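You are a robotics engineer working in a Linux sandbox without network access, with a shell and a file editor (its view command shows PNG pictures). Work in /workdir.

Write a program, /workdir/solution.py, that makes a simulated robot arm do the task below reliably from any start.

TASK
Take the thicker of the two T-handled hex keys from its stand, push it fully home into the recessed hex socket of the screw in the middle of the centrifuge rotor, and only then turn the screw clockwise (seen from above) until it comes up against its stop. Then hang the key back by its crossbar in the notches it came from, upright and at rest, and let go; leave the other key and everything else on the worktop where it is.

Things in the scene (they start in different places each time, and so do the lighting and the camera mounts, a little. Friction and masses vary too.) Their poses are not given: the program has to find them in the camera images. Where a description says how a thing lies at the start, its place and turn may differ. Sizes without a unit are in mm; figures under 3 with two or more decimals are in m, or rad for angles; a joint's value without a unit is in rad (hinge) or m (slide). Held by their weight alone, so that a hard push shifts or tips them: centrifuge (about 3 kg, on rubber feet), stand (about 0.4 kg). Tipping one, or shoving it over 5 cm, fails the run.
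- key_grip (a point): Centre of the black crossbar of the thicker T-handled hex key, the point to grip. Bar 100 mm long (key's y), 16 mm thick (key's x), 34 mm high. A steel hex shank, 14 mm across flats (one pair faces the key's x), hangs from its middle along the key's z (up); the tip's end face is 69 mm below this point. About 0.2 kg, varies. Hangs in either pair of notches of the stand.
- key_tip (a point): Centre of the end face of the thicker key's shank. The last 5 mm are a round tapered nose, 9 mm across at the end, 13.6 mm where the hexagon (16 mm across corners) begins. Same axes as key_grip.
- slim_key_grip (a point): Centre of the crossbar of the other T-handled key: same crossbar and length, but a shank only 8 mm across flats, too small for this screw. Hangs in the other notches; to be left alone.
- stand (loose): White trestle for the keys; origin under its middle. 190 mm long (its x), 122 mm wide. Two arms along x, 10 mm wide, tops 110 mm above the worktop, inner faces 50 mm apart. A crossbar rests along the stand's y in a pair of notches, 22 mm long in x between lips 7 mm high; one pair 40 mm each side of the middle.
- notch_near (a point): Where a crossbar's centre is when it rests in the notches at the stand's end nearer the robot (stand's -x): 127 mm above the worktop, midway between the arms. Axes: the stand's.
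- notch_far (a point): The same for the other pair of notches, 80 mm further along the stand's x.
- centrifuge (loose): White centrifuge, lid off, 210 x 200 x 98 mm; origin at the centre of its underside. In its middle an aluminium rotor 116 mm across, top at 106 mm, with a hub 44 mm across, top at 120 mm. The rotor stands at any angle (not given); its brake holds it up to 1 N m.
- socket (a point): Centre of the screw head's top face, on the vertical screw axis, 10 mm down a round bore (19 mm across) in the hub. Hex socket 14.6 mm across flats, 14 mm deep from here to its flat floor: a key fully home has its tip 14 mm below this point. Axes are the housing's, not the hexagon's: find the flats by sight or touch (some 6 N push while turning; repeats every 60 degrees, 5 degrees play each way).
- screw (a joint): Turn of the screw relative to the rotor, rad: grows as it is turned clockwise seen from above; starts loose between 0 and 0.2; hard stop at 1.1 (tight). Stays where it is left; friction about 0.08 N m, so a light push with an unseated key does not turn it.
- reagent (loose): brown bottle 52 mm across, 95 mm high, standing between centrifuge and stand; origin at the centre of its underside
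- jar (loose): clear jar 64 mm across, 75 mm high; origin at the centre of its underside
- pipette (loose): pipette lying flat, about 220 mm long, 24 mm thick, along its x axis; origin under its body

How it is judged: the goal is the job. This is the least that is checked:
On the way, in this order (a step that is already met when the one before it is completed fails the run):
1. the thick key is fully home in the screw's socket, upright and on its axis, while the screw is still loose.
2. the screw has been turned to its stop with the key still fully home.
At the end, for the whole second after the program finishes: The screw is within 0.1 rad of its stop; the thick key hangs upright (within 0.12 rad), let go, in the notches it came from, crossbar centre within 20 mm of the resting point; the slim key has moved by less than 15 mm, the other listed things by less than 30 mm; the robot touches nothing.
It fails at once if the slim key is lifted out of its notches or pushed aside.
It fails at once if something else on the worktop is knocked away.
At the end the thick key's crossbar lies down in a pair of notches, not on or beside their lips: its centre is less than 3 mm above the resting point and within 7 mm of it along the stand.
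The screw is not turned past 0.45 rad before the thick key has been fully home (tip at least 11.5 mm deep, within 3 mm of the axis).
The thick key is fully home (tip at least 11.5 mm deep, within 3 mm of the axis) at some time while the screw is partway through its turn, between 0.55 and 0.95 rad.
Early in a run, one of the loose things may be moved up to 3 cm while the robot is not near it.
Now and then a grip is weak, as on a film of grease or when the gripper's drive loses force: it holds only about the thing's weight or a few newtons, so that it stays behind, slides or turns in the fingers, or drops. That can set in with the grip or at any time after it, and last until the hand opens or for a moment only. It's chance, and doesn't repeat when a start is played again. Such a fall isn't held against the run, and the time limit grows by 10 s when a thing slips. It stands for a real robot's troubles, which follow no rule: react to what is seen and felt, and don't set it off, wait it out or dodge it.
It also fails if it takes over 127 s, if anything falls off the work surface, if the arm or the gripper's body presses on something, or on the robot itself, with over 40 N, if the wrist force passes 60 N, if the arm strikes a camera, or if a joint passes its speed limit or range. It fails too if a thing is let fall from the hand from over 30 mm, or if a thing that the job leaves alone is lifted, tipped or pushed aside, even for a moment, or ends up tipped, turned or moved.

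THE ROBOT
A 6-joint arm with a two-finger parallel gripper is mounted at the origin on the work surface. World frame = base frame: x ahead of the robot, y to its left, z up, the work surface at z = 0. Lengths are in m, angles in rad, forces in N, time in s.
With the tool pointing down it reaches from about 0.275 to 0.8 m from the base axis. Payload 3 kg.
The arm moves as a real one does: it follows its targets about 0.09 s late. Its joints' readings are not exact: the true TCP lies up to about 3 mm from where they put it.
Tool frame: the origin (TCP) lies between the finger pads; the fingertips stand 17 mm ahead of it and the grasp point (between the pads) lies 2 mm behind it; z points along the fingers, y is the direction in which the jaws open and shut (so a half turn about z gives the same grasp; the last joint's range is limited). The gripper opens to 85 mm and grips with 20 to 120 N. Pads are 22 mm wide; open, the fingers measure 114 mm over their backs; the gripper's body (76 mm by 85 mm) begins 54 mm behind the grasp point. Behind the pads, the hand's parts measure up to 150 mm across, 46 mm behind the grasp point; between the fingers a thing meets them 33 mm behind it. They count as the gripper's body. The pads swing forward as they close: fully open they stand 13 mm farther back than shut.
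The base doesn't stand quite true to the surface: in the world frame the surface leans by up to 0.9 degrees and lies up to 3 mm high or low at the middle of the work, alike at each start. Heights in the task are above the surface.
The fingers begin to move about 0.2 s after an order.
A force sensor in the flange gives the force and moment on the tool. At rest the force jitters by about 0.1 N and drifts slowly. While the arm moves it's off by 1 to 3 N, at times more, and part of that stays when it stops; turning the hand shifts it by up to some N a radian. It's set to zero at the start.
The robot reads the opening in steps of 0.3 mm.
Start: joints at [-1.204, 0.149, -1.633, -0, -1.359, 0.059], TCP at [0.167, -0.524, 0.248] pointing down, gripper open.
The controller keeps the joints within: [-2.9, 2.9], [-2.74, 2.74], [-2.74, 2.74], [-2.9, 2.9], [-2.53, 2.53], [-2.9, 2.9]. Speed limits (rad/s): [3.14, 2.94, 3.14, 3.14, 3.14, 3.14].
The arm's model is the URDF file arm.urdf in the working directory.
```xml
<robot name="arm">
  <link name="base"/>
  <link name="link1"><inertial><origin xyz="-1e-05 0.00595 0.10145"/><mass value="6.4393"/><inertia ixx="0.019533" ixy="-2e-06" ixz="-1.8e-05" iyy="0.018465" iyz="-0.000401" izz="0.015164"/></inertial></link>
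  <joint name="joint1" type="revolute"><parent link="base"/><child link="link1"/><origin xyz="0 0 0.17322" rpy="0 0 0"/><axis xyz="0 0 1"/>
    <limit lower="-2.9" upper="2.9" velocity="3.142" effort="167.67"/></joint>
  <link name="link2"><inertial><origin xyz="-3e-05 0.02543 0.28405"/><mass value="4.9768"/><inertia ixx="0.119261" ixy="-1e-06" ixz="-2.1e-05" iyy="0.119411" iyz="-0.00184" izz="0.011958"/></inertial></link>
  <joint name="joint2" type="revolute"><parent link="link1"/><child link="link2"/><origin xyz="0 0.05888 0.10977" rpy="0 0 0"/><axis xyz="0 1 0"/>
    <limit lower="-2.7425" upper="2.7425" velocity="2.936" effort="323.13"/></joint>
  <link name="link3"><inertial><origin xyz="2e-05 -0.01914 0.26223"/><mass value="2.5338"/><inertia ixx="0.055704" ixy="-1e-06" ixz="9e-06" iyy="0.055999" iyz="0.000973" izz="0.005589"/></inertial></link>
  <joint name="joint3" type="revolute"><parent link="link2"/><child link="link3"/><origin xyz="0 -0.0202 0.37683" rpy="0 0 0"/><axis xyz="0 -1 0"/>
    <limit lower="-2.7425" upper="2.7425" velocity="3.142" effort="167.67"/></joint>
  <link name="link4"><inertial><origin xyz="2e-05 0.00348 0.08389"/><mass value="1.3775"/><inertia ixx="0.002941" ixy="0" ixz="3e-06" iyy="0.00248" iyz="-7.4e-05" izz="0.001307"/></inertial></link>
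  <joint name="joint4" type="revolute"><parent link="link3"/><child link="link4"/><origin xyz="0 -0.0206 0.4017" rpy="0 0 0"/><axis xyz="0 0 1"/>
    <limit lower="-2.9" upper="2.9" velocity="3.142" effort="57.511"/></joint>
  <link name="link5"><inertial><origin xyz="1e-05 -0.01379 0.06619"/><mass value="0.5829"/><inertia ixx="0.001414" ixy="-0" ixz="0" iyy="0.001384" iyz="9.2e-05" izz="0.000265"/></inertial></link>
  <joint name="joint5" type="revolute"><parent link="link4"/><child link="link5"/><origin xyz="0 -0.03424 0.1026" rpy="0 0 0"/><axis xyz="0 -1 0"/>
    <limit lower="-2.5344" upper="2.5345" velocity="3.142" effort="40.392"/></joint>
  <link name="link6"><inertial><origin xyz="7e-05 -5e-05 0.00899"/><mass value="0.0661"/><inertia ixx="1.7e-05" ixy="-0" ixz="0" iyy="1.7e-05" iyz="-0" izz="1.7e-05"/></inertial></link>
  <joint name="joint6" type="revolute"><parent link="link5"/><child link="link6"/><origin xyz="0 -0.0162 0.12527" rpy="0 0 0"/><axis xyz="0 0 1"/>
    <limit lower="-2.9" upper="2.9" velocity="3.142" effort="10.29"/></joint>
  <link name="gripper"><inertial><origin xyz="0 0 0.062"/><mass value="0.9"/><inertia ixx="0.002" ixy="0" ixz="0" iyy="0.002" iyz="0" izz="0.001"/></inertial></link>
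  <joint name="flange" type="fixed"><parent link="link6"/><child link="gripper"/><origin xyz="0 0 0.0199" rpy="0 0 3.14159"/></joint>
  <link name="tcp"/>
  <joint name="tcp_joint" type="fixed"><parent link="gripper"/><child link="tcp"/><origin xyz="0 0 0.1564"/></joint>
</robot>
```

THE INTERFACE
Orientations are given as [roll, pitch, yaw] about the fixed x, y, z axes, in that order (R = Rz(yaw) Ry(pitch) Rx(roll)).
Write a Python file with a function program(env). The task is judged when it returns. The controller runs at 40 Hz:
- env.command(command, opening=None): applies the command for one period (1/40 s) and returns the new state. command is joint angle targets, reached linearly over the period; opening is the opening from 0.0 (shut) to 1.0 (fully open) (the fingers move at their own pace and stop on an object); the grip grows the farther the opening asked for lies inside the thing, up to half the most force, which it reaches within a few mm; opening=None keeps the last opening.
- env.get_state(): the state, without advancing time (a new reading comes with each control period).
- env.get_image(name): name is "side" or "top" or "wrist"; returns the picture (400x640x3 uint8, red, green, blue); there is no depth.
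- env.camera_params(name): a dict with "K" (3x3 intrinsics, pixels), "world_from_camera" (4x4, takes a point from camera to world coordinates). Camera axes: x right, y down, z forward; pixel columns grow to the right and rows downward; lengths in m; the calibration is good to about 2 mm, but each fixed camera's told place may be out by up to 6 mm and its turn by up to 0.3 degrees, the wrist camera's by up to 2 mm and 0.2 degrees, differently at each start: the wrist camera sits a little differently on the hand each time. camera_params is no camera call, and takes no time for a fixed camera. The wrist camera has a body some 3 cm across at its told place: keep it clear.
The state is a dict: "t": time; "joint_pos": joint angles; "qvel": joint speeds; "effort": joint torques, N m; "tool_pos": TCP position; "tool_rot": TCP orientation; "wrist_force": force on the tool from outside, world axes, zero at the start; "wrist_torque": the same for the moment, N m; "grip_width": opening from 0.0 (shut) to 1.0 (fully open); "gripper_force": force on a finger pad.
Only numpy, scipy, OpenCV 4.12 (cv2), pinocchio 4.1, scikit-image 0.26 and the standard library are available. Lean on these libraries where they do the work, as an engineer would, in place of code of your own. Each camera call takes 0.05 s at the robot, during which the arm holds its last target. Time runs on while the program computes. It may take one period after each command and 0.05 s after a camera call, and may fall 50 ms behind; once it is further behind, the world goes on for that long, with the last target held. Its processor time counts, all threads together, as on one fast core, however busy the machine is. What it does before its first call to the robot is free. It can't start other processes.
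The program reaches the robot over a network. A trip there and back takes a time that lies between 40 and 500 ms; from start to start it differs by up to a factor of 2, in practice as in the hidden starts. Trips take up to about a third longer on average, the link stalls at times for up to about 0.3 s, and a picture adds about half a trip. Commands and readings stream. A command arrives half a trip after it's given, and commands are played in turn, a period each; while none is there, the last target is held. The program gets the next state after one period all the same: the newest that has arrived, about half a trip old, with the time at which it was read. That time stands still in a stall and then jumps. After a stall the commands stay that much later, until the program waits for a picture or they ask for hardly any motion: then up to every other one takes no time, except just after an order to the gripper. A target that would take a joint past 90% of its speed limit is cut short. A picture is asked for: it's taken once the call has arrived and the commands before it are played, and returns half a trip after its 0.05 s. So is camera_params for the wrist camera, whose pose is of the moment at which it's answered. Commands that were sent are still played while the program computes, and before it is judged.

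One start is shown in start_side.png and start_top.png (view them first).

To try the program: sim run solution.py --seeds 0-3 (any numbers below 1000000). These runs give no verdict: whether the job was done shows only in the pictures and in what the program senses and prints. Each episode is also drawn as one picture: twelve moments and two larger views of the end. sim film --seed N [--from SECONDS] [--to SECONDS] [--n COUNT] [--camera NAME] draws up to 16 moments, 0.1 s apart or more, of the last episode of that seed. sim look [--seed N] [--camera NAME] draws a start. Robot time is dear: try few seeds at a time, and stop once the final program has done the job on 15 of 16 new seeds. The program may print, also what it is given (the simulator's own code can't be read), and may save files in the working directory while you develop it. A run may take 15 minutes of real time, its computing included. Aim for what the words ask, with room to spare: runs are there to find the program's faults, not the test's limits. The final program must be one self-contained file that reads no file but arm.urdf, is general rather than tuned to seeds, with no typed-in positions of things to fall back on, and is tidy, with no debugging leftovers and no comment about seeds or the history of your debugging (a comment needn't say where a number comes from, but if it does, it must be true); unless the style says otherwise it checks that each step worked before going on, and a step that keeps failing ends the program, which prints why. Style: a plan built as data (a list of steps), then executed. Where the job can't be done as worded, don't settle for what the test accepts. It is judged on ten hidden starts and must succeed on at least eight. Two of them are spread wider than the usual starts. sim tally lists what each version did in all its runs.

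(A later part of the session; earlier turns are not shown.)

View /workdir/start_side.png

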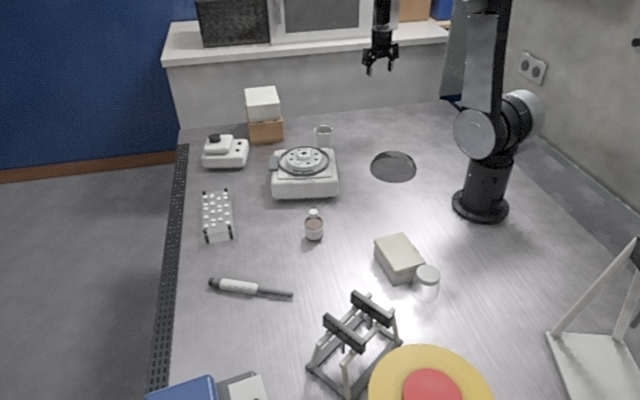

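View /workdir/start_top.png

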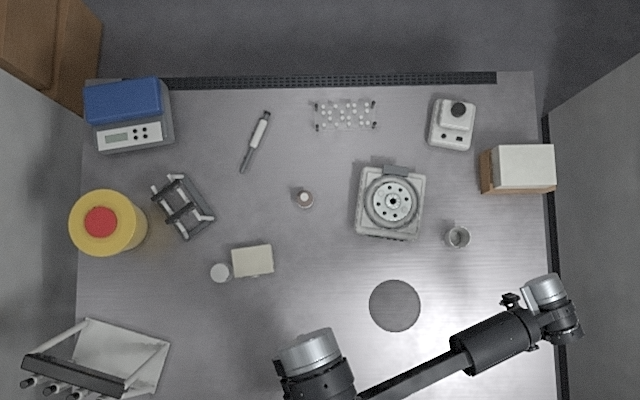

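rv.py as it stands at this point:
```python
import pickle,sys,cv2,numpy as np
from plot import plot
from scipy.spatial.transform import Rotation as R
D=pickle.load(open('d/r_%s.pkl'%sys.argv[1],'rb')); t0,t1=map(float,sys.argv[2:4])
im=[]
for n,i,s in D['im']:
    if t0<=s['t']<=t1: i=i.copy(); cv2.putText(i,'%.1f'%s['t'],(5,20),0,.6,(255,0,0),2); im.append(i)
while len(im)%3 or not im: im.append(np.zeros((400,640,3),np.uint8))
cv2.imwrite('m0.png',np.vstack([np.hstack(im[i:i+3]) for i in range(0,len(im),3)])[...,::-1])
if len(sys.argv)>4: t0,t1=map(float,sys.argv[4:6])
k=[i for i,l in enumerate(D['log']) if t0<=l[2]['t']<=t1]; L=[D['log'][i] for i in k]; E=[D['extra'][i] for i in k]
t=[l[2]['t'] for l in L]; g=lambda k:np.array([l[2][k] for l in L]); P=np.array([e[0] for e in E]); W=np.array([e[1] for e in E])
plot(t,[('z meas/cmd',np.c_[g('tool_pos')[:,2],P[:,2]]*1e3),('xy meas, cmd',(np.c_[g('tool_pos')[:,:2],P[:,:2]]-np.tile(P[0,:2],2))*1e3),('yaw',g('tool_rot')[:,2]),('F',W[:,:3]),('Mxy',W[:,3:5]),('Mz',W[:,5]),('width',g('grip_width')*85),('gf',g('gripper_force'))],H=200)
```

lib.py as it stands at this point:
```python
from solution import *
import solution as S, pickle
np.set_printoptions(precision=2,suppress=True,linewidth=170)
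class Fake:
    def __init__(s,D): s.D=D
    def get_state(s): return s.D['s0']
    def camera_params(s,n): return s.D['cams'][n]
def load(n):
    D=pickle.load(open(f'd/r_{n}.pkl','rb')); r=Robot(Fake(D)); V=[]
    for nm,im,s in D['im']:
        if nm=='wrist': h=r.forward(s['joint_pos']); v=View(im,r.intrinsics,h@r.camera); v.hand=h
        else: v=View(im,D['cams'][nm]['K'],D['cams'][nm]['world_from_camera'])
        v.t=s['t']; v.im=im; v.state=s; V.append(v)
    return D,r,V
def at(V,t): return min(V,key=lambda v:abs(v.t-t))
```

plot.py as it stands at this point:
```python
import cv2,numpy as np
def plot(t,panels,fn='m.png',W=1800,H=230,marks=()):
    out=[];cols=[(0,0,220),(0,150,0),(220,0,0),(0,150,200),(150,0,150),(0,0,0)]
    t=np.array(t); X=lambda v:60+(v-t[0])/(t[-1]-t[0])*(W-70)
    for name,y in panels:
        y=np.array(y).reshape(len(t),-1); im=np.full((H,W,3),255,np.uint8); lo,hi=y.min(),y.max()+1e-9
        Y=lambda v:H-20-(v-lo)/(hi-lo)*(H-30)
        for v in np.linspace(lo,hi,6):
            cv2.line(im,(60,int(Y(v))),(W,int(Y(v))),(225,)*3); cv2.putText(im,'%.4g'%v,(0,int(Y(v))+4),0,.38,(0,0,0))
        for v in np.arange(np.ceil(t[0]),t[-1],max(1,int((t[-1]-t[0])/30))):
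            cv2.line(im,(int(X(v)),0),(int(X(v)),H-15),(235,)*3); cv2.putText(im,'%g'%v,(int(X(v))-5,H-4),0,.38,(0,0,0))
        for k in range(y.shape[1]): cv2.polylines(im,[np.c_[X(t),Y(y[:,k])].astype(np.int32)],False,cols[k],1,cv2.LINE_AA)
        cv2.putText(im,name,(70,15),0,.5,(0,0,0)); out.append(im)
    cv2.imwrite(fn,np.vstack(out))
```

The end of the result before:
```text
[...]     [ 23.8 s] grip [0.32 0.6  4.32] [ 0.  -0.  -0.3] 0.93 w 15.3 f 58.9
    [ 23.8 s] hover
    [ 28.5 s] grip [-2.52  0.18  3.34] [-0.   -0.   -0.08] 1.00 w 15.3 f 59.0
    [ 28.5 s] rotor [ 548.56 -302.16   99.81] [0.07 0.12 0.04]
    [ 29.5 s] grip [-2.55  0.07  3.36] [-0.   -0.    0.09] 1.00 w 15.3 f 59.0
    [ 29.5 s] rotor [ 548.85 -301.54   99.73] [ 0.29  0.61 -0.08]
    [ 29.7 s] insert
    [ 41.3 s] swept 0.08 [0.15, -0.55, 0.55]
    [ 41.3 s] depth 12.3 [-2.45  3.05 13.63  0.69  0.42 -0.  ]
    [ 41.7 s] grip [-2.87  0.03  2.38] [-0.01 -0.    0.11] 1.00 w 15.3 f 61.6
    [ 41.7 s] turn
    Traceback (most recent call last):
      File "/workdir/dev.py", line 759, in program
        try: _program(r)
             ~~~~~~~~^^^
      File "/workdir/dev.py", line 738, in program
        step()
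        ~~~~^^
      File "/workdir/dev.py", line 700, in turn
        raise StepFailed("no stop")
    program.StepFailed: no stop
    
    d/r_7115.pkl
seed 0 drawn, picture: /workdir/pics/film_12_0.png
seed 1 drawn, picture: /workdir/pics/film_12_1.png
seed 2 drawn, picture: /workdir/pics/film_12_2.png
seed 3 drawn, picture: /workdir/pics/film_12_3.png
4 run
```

```bash
cd /workdir; python rv.py 2650 13 100 30.1 100; cp m.png m1.png;  python rv.py 7115 13 100 29.7 100
```

View /workdir/m1.png

View /workdir/m.png

View /workdir/pics/film_12_3.png

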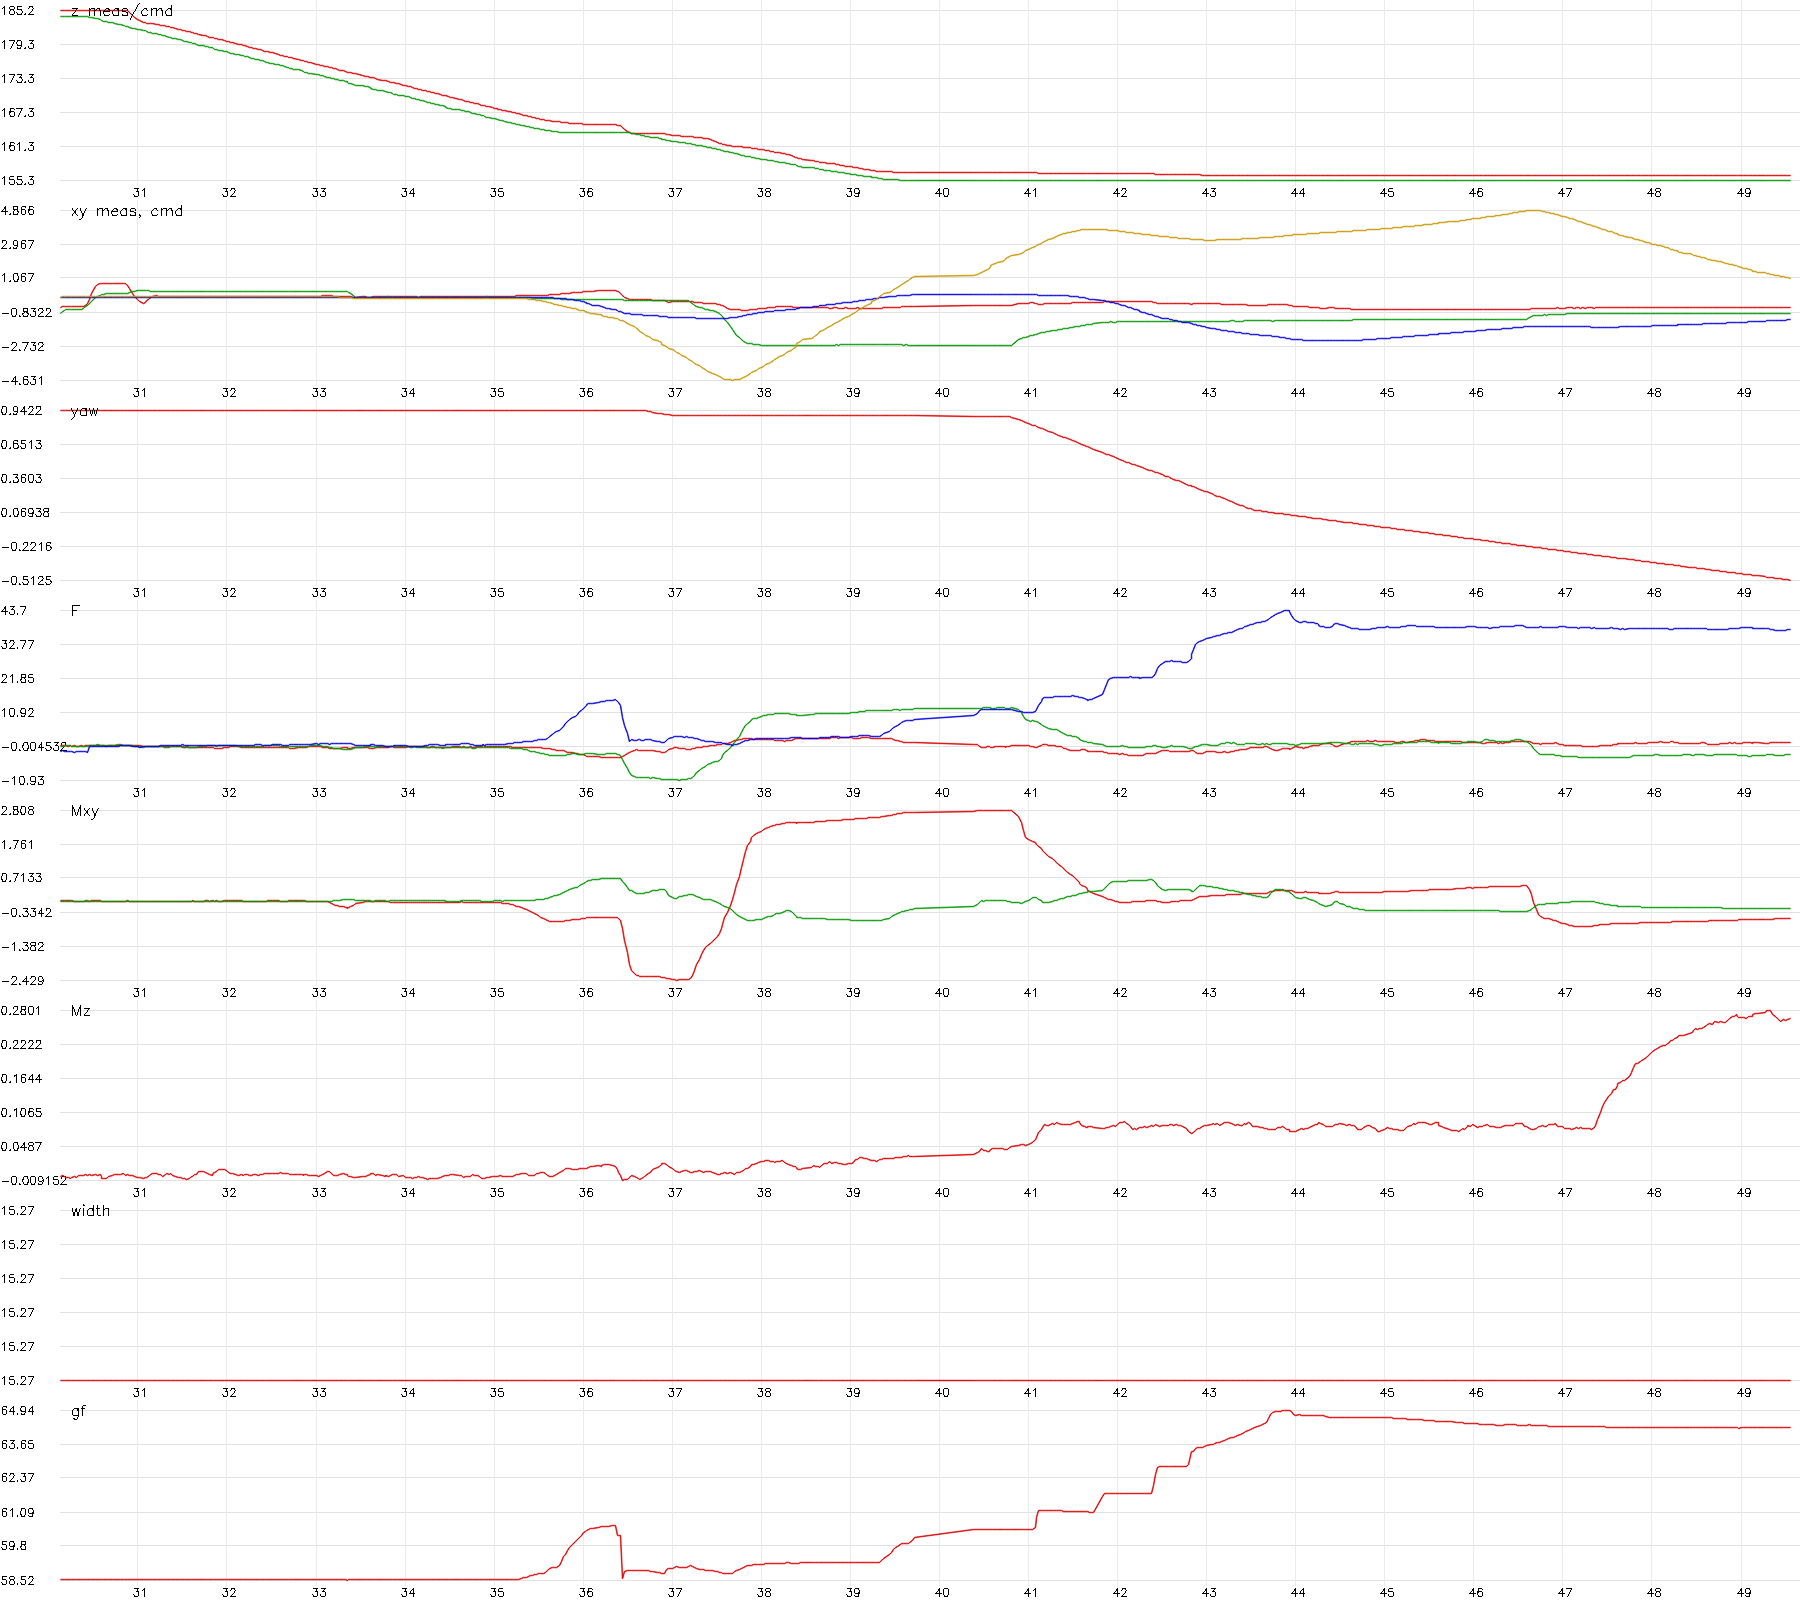

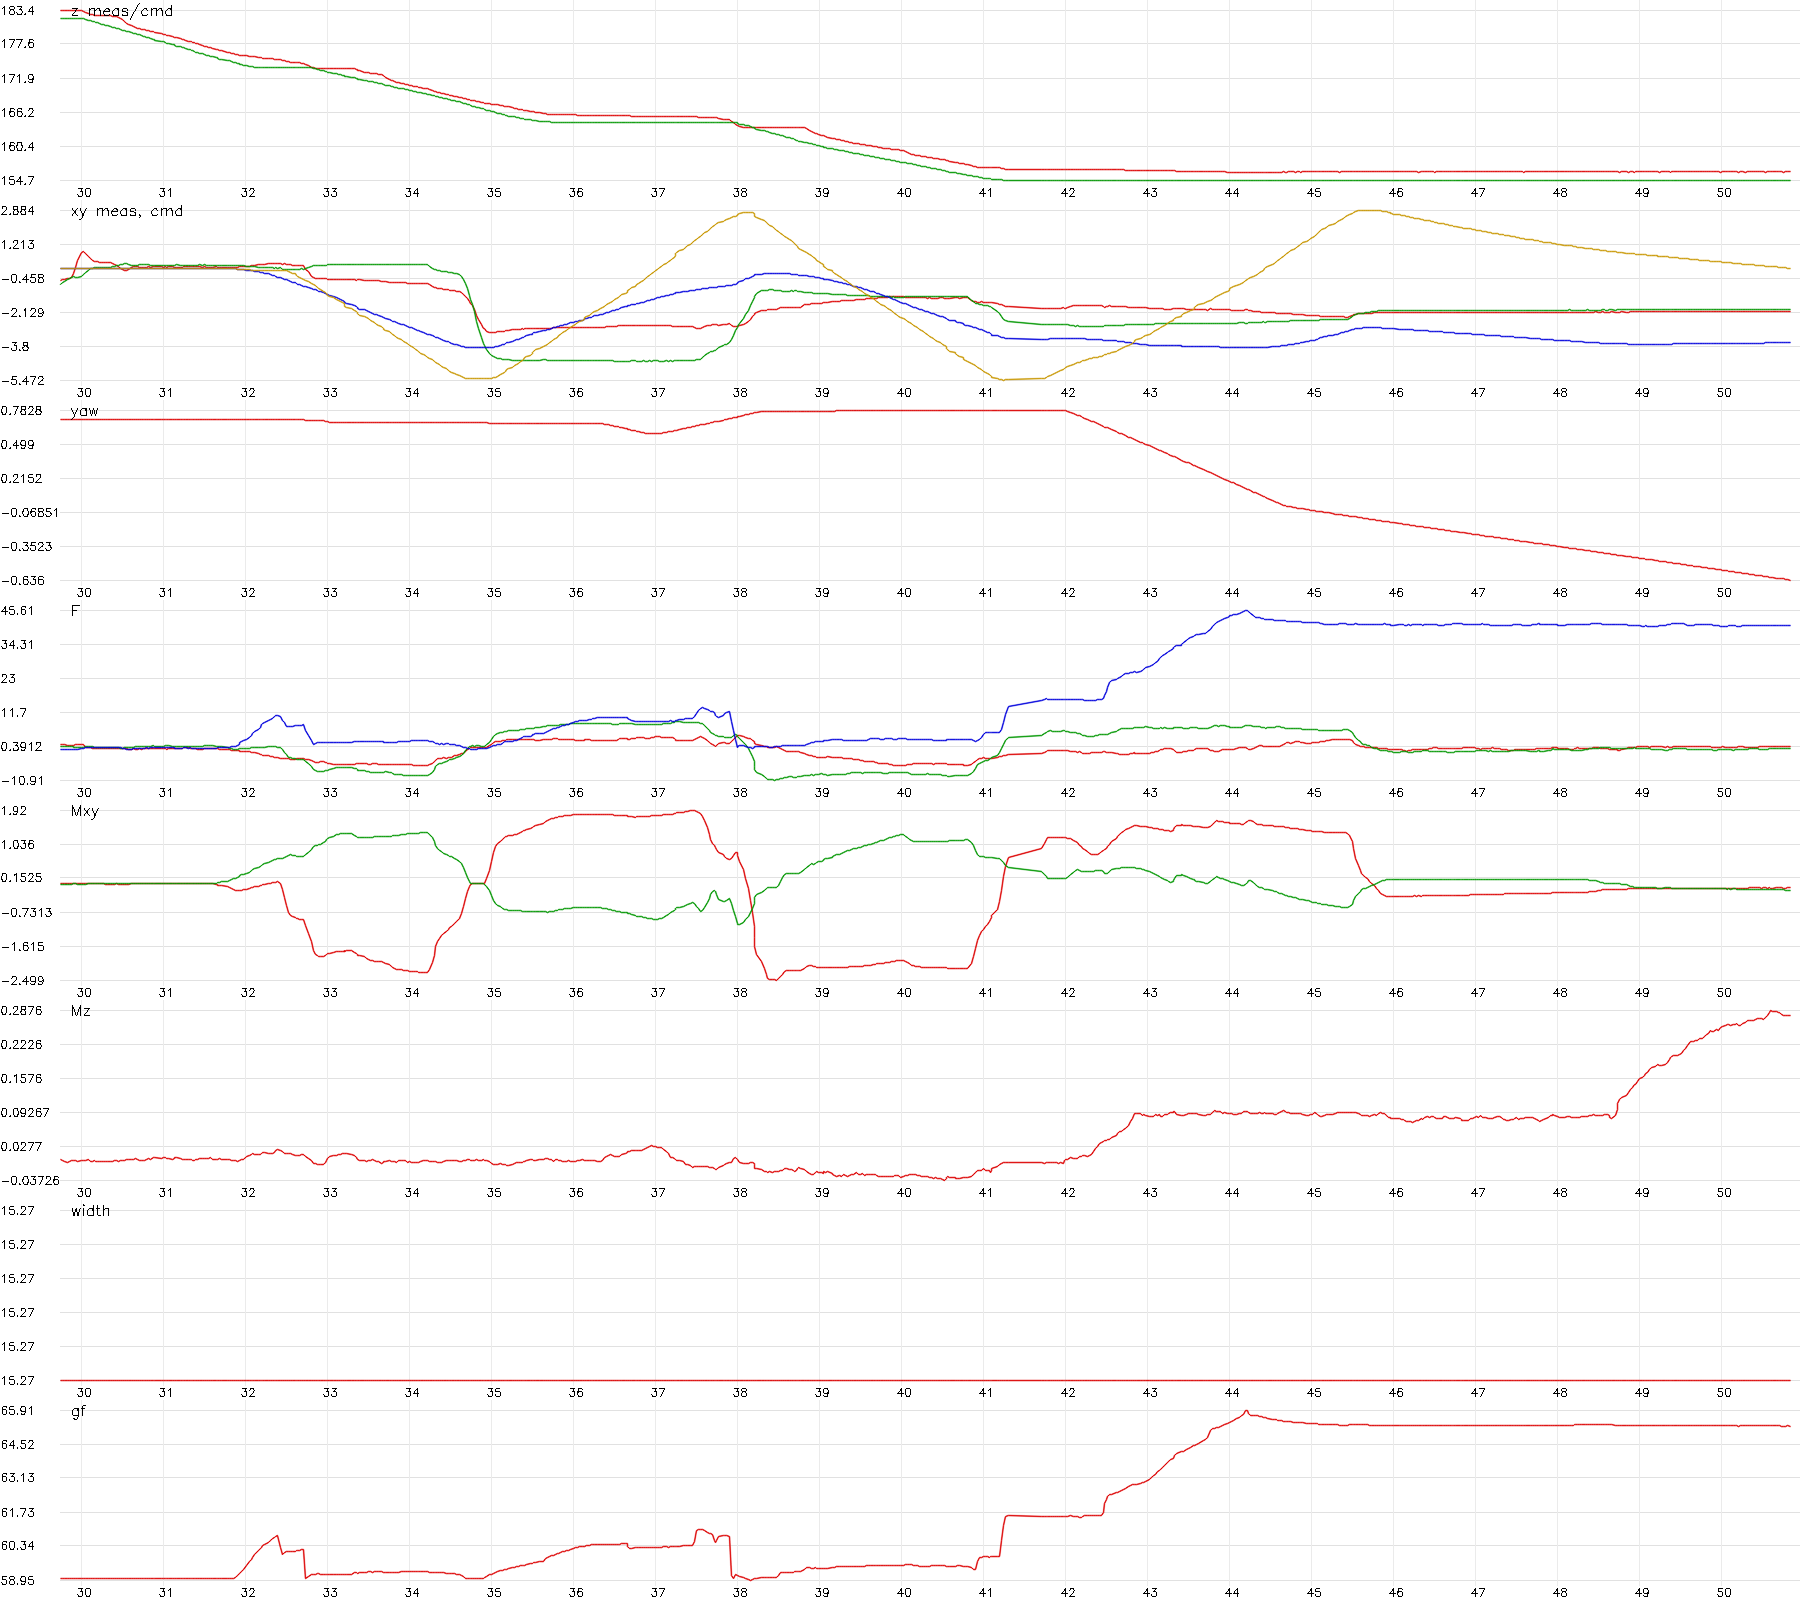

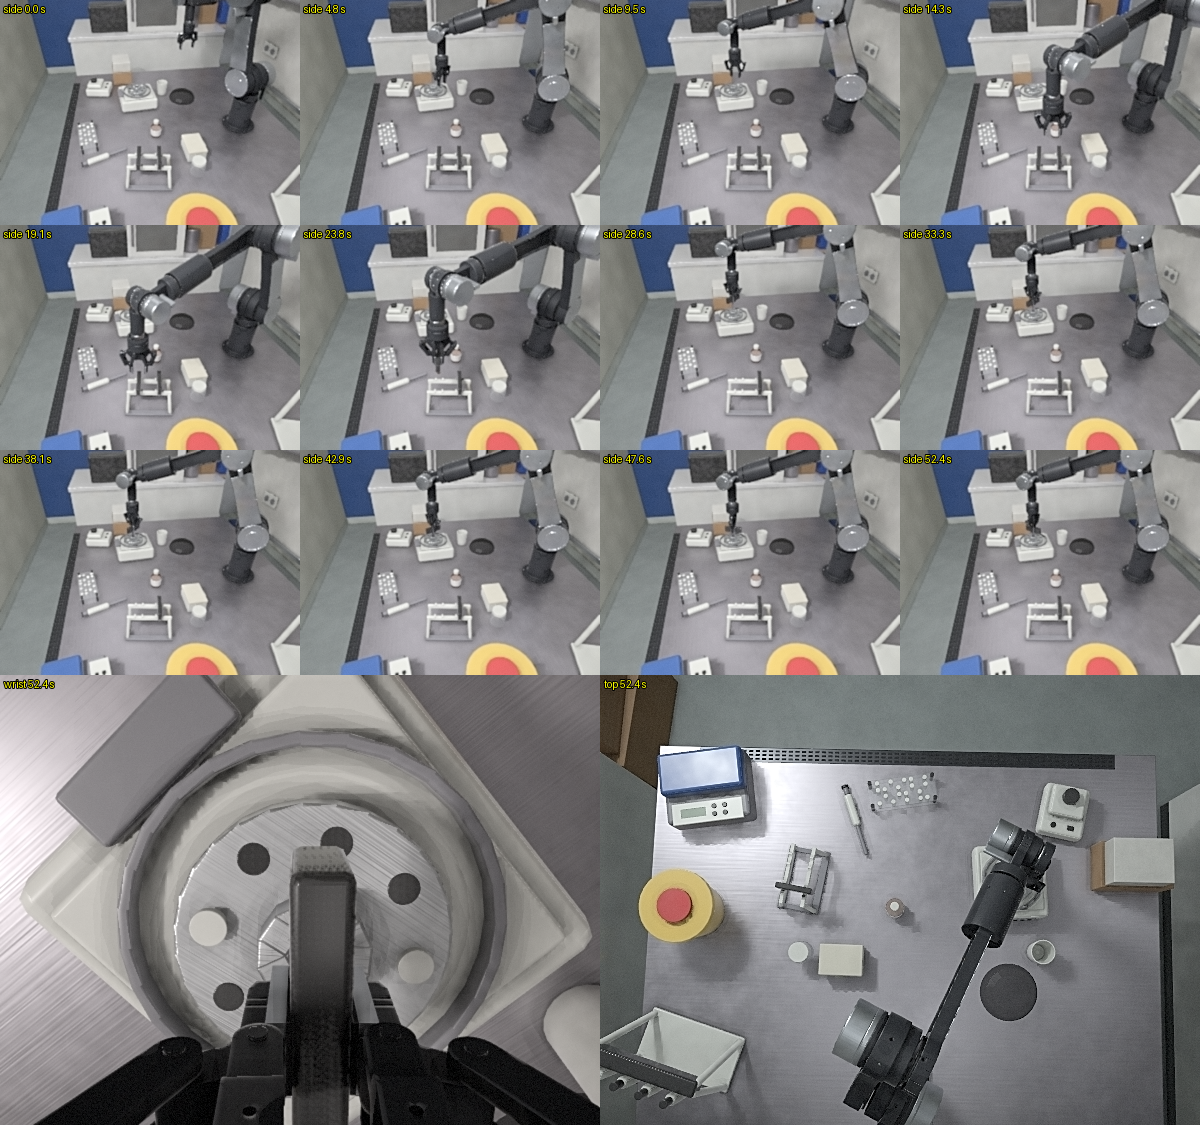

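```bash
cd /workdir; cat > t11.py <<'E'
from lib import *
from plot import plot
D,r,V=load('7115'); L=D['log']; t=np.array([l[2]['t'] for l in L]); qc=np.array([l[0] for l in L]); q=np.array([l[2]['joint_pos'] for l in L]); ef=np.array([l[2]['effort'] for l in L])
k=(t>29.7)&(t<47); lag=13; qd=np.roll(qc,lag,0)
P=[]
for j in (0,1,2,4): P+=[(f'q{j+1} mrad meas/cmd',(np.c_[q[k,j],qd[k,j]]-q[k,j][0])*1e3),('effort',ef[k,j])]
plot(t[k],P,H=200)
for j in range(5):
  for a,b in [(32,34.1),(35.3,37.4),(38.6,40.7)]:
    m=(t>a)&(t<b); e=(qd-q)[m,j]; A=np.c_[np.ones(m.sum()),e,np.cumsum(e)/40]; c=np.linalg.lstsq(A,ef[m,j],rcond=None)[0]; print(j,a,c,np.std(A@c-ef[m,j]).round(3))
E
python t11.py
```

View /workdir/m.png

```text
0 32 [   8.71 3080.5  -659.49] 0.384
0 35.3 [ -11.14 2475.42 -101.4 ] 0.176
0 38.6 [   0.73 2368.7  -136.64] 0.161
1 32 [  -8.71 3989.93 -196.69] 0.853
1 35.3 [  -9.73 4191.67 -922.84] 0.207
1 38.6 [ -11.48 2333.42 -440.97] 0.656
2 32 [   8.04 2089.51 -112.99] 0.457
2 35.3 [   8.49 2110.68   77.45] 0.138
2 38.6 [    8.03  2317.35 -2301.07] 0.203
3 32 [ -0.18 138.51 596.95] 0.017
3 35.3 [ -0.99 -23.14  -5.14] 0.004
3 38.6 [  -1.24  -47.06 -135.7 ] 0.003
4 32 [  2.5  492.86 156.82] 0.088
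4 35.3 [  2.34 510.72 -88.24] 0.03
4 38.6 [  1.62 525.05 -36.09] 0.051
```

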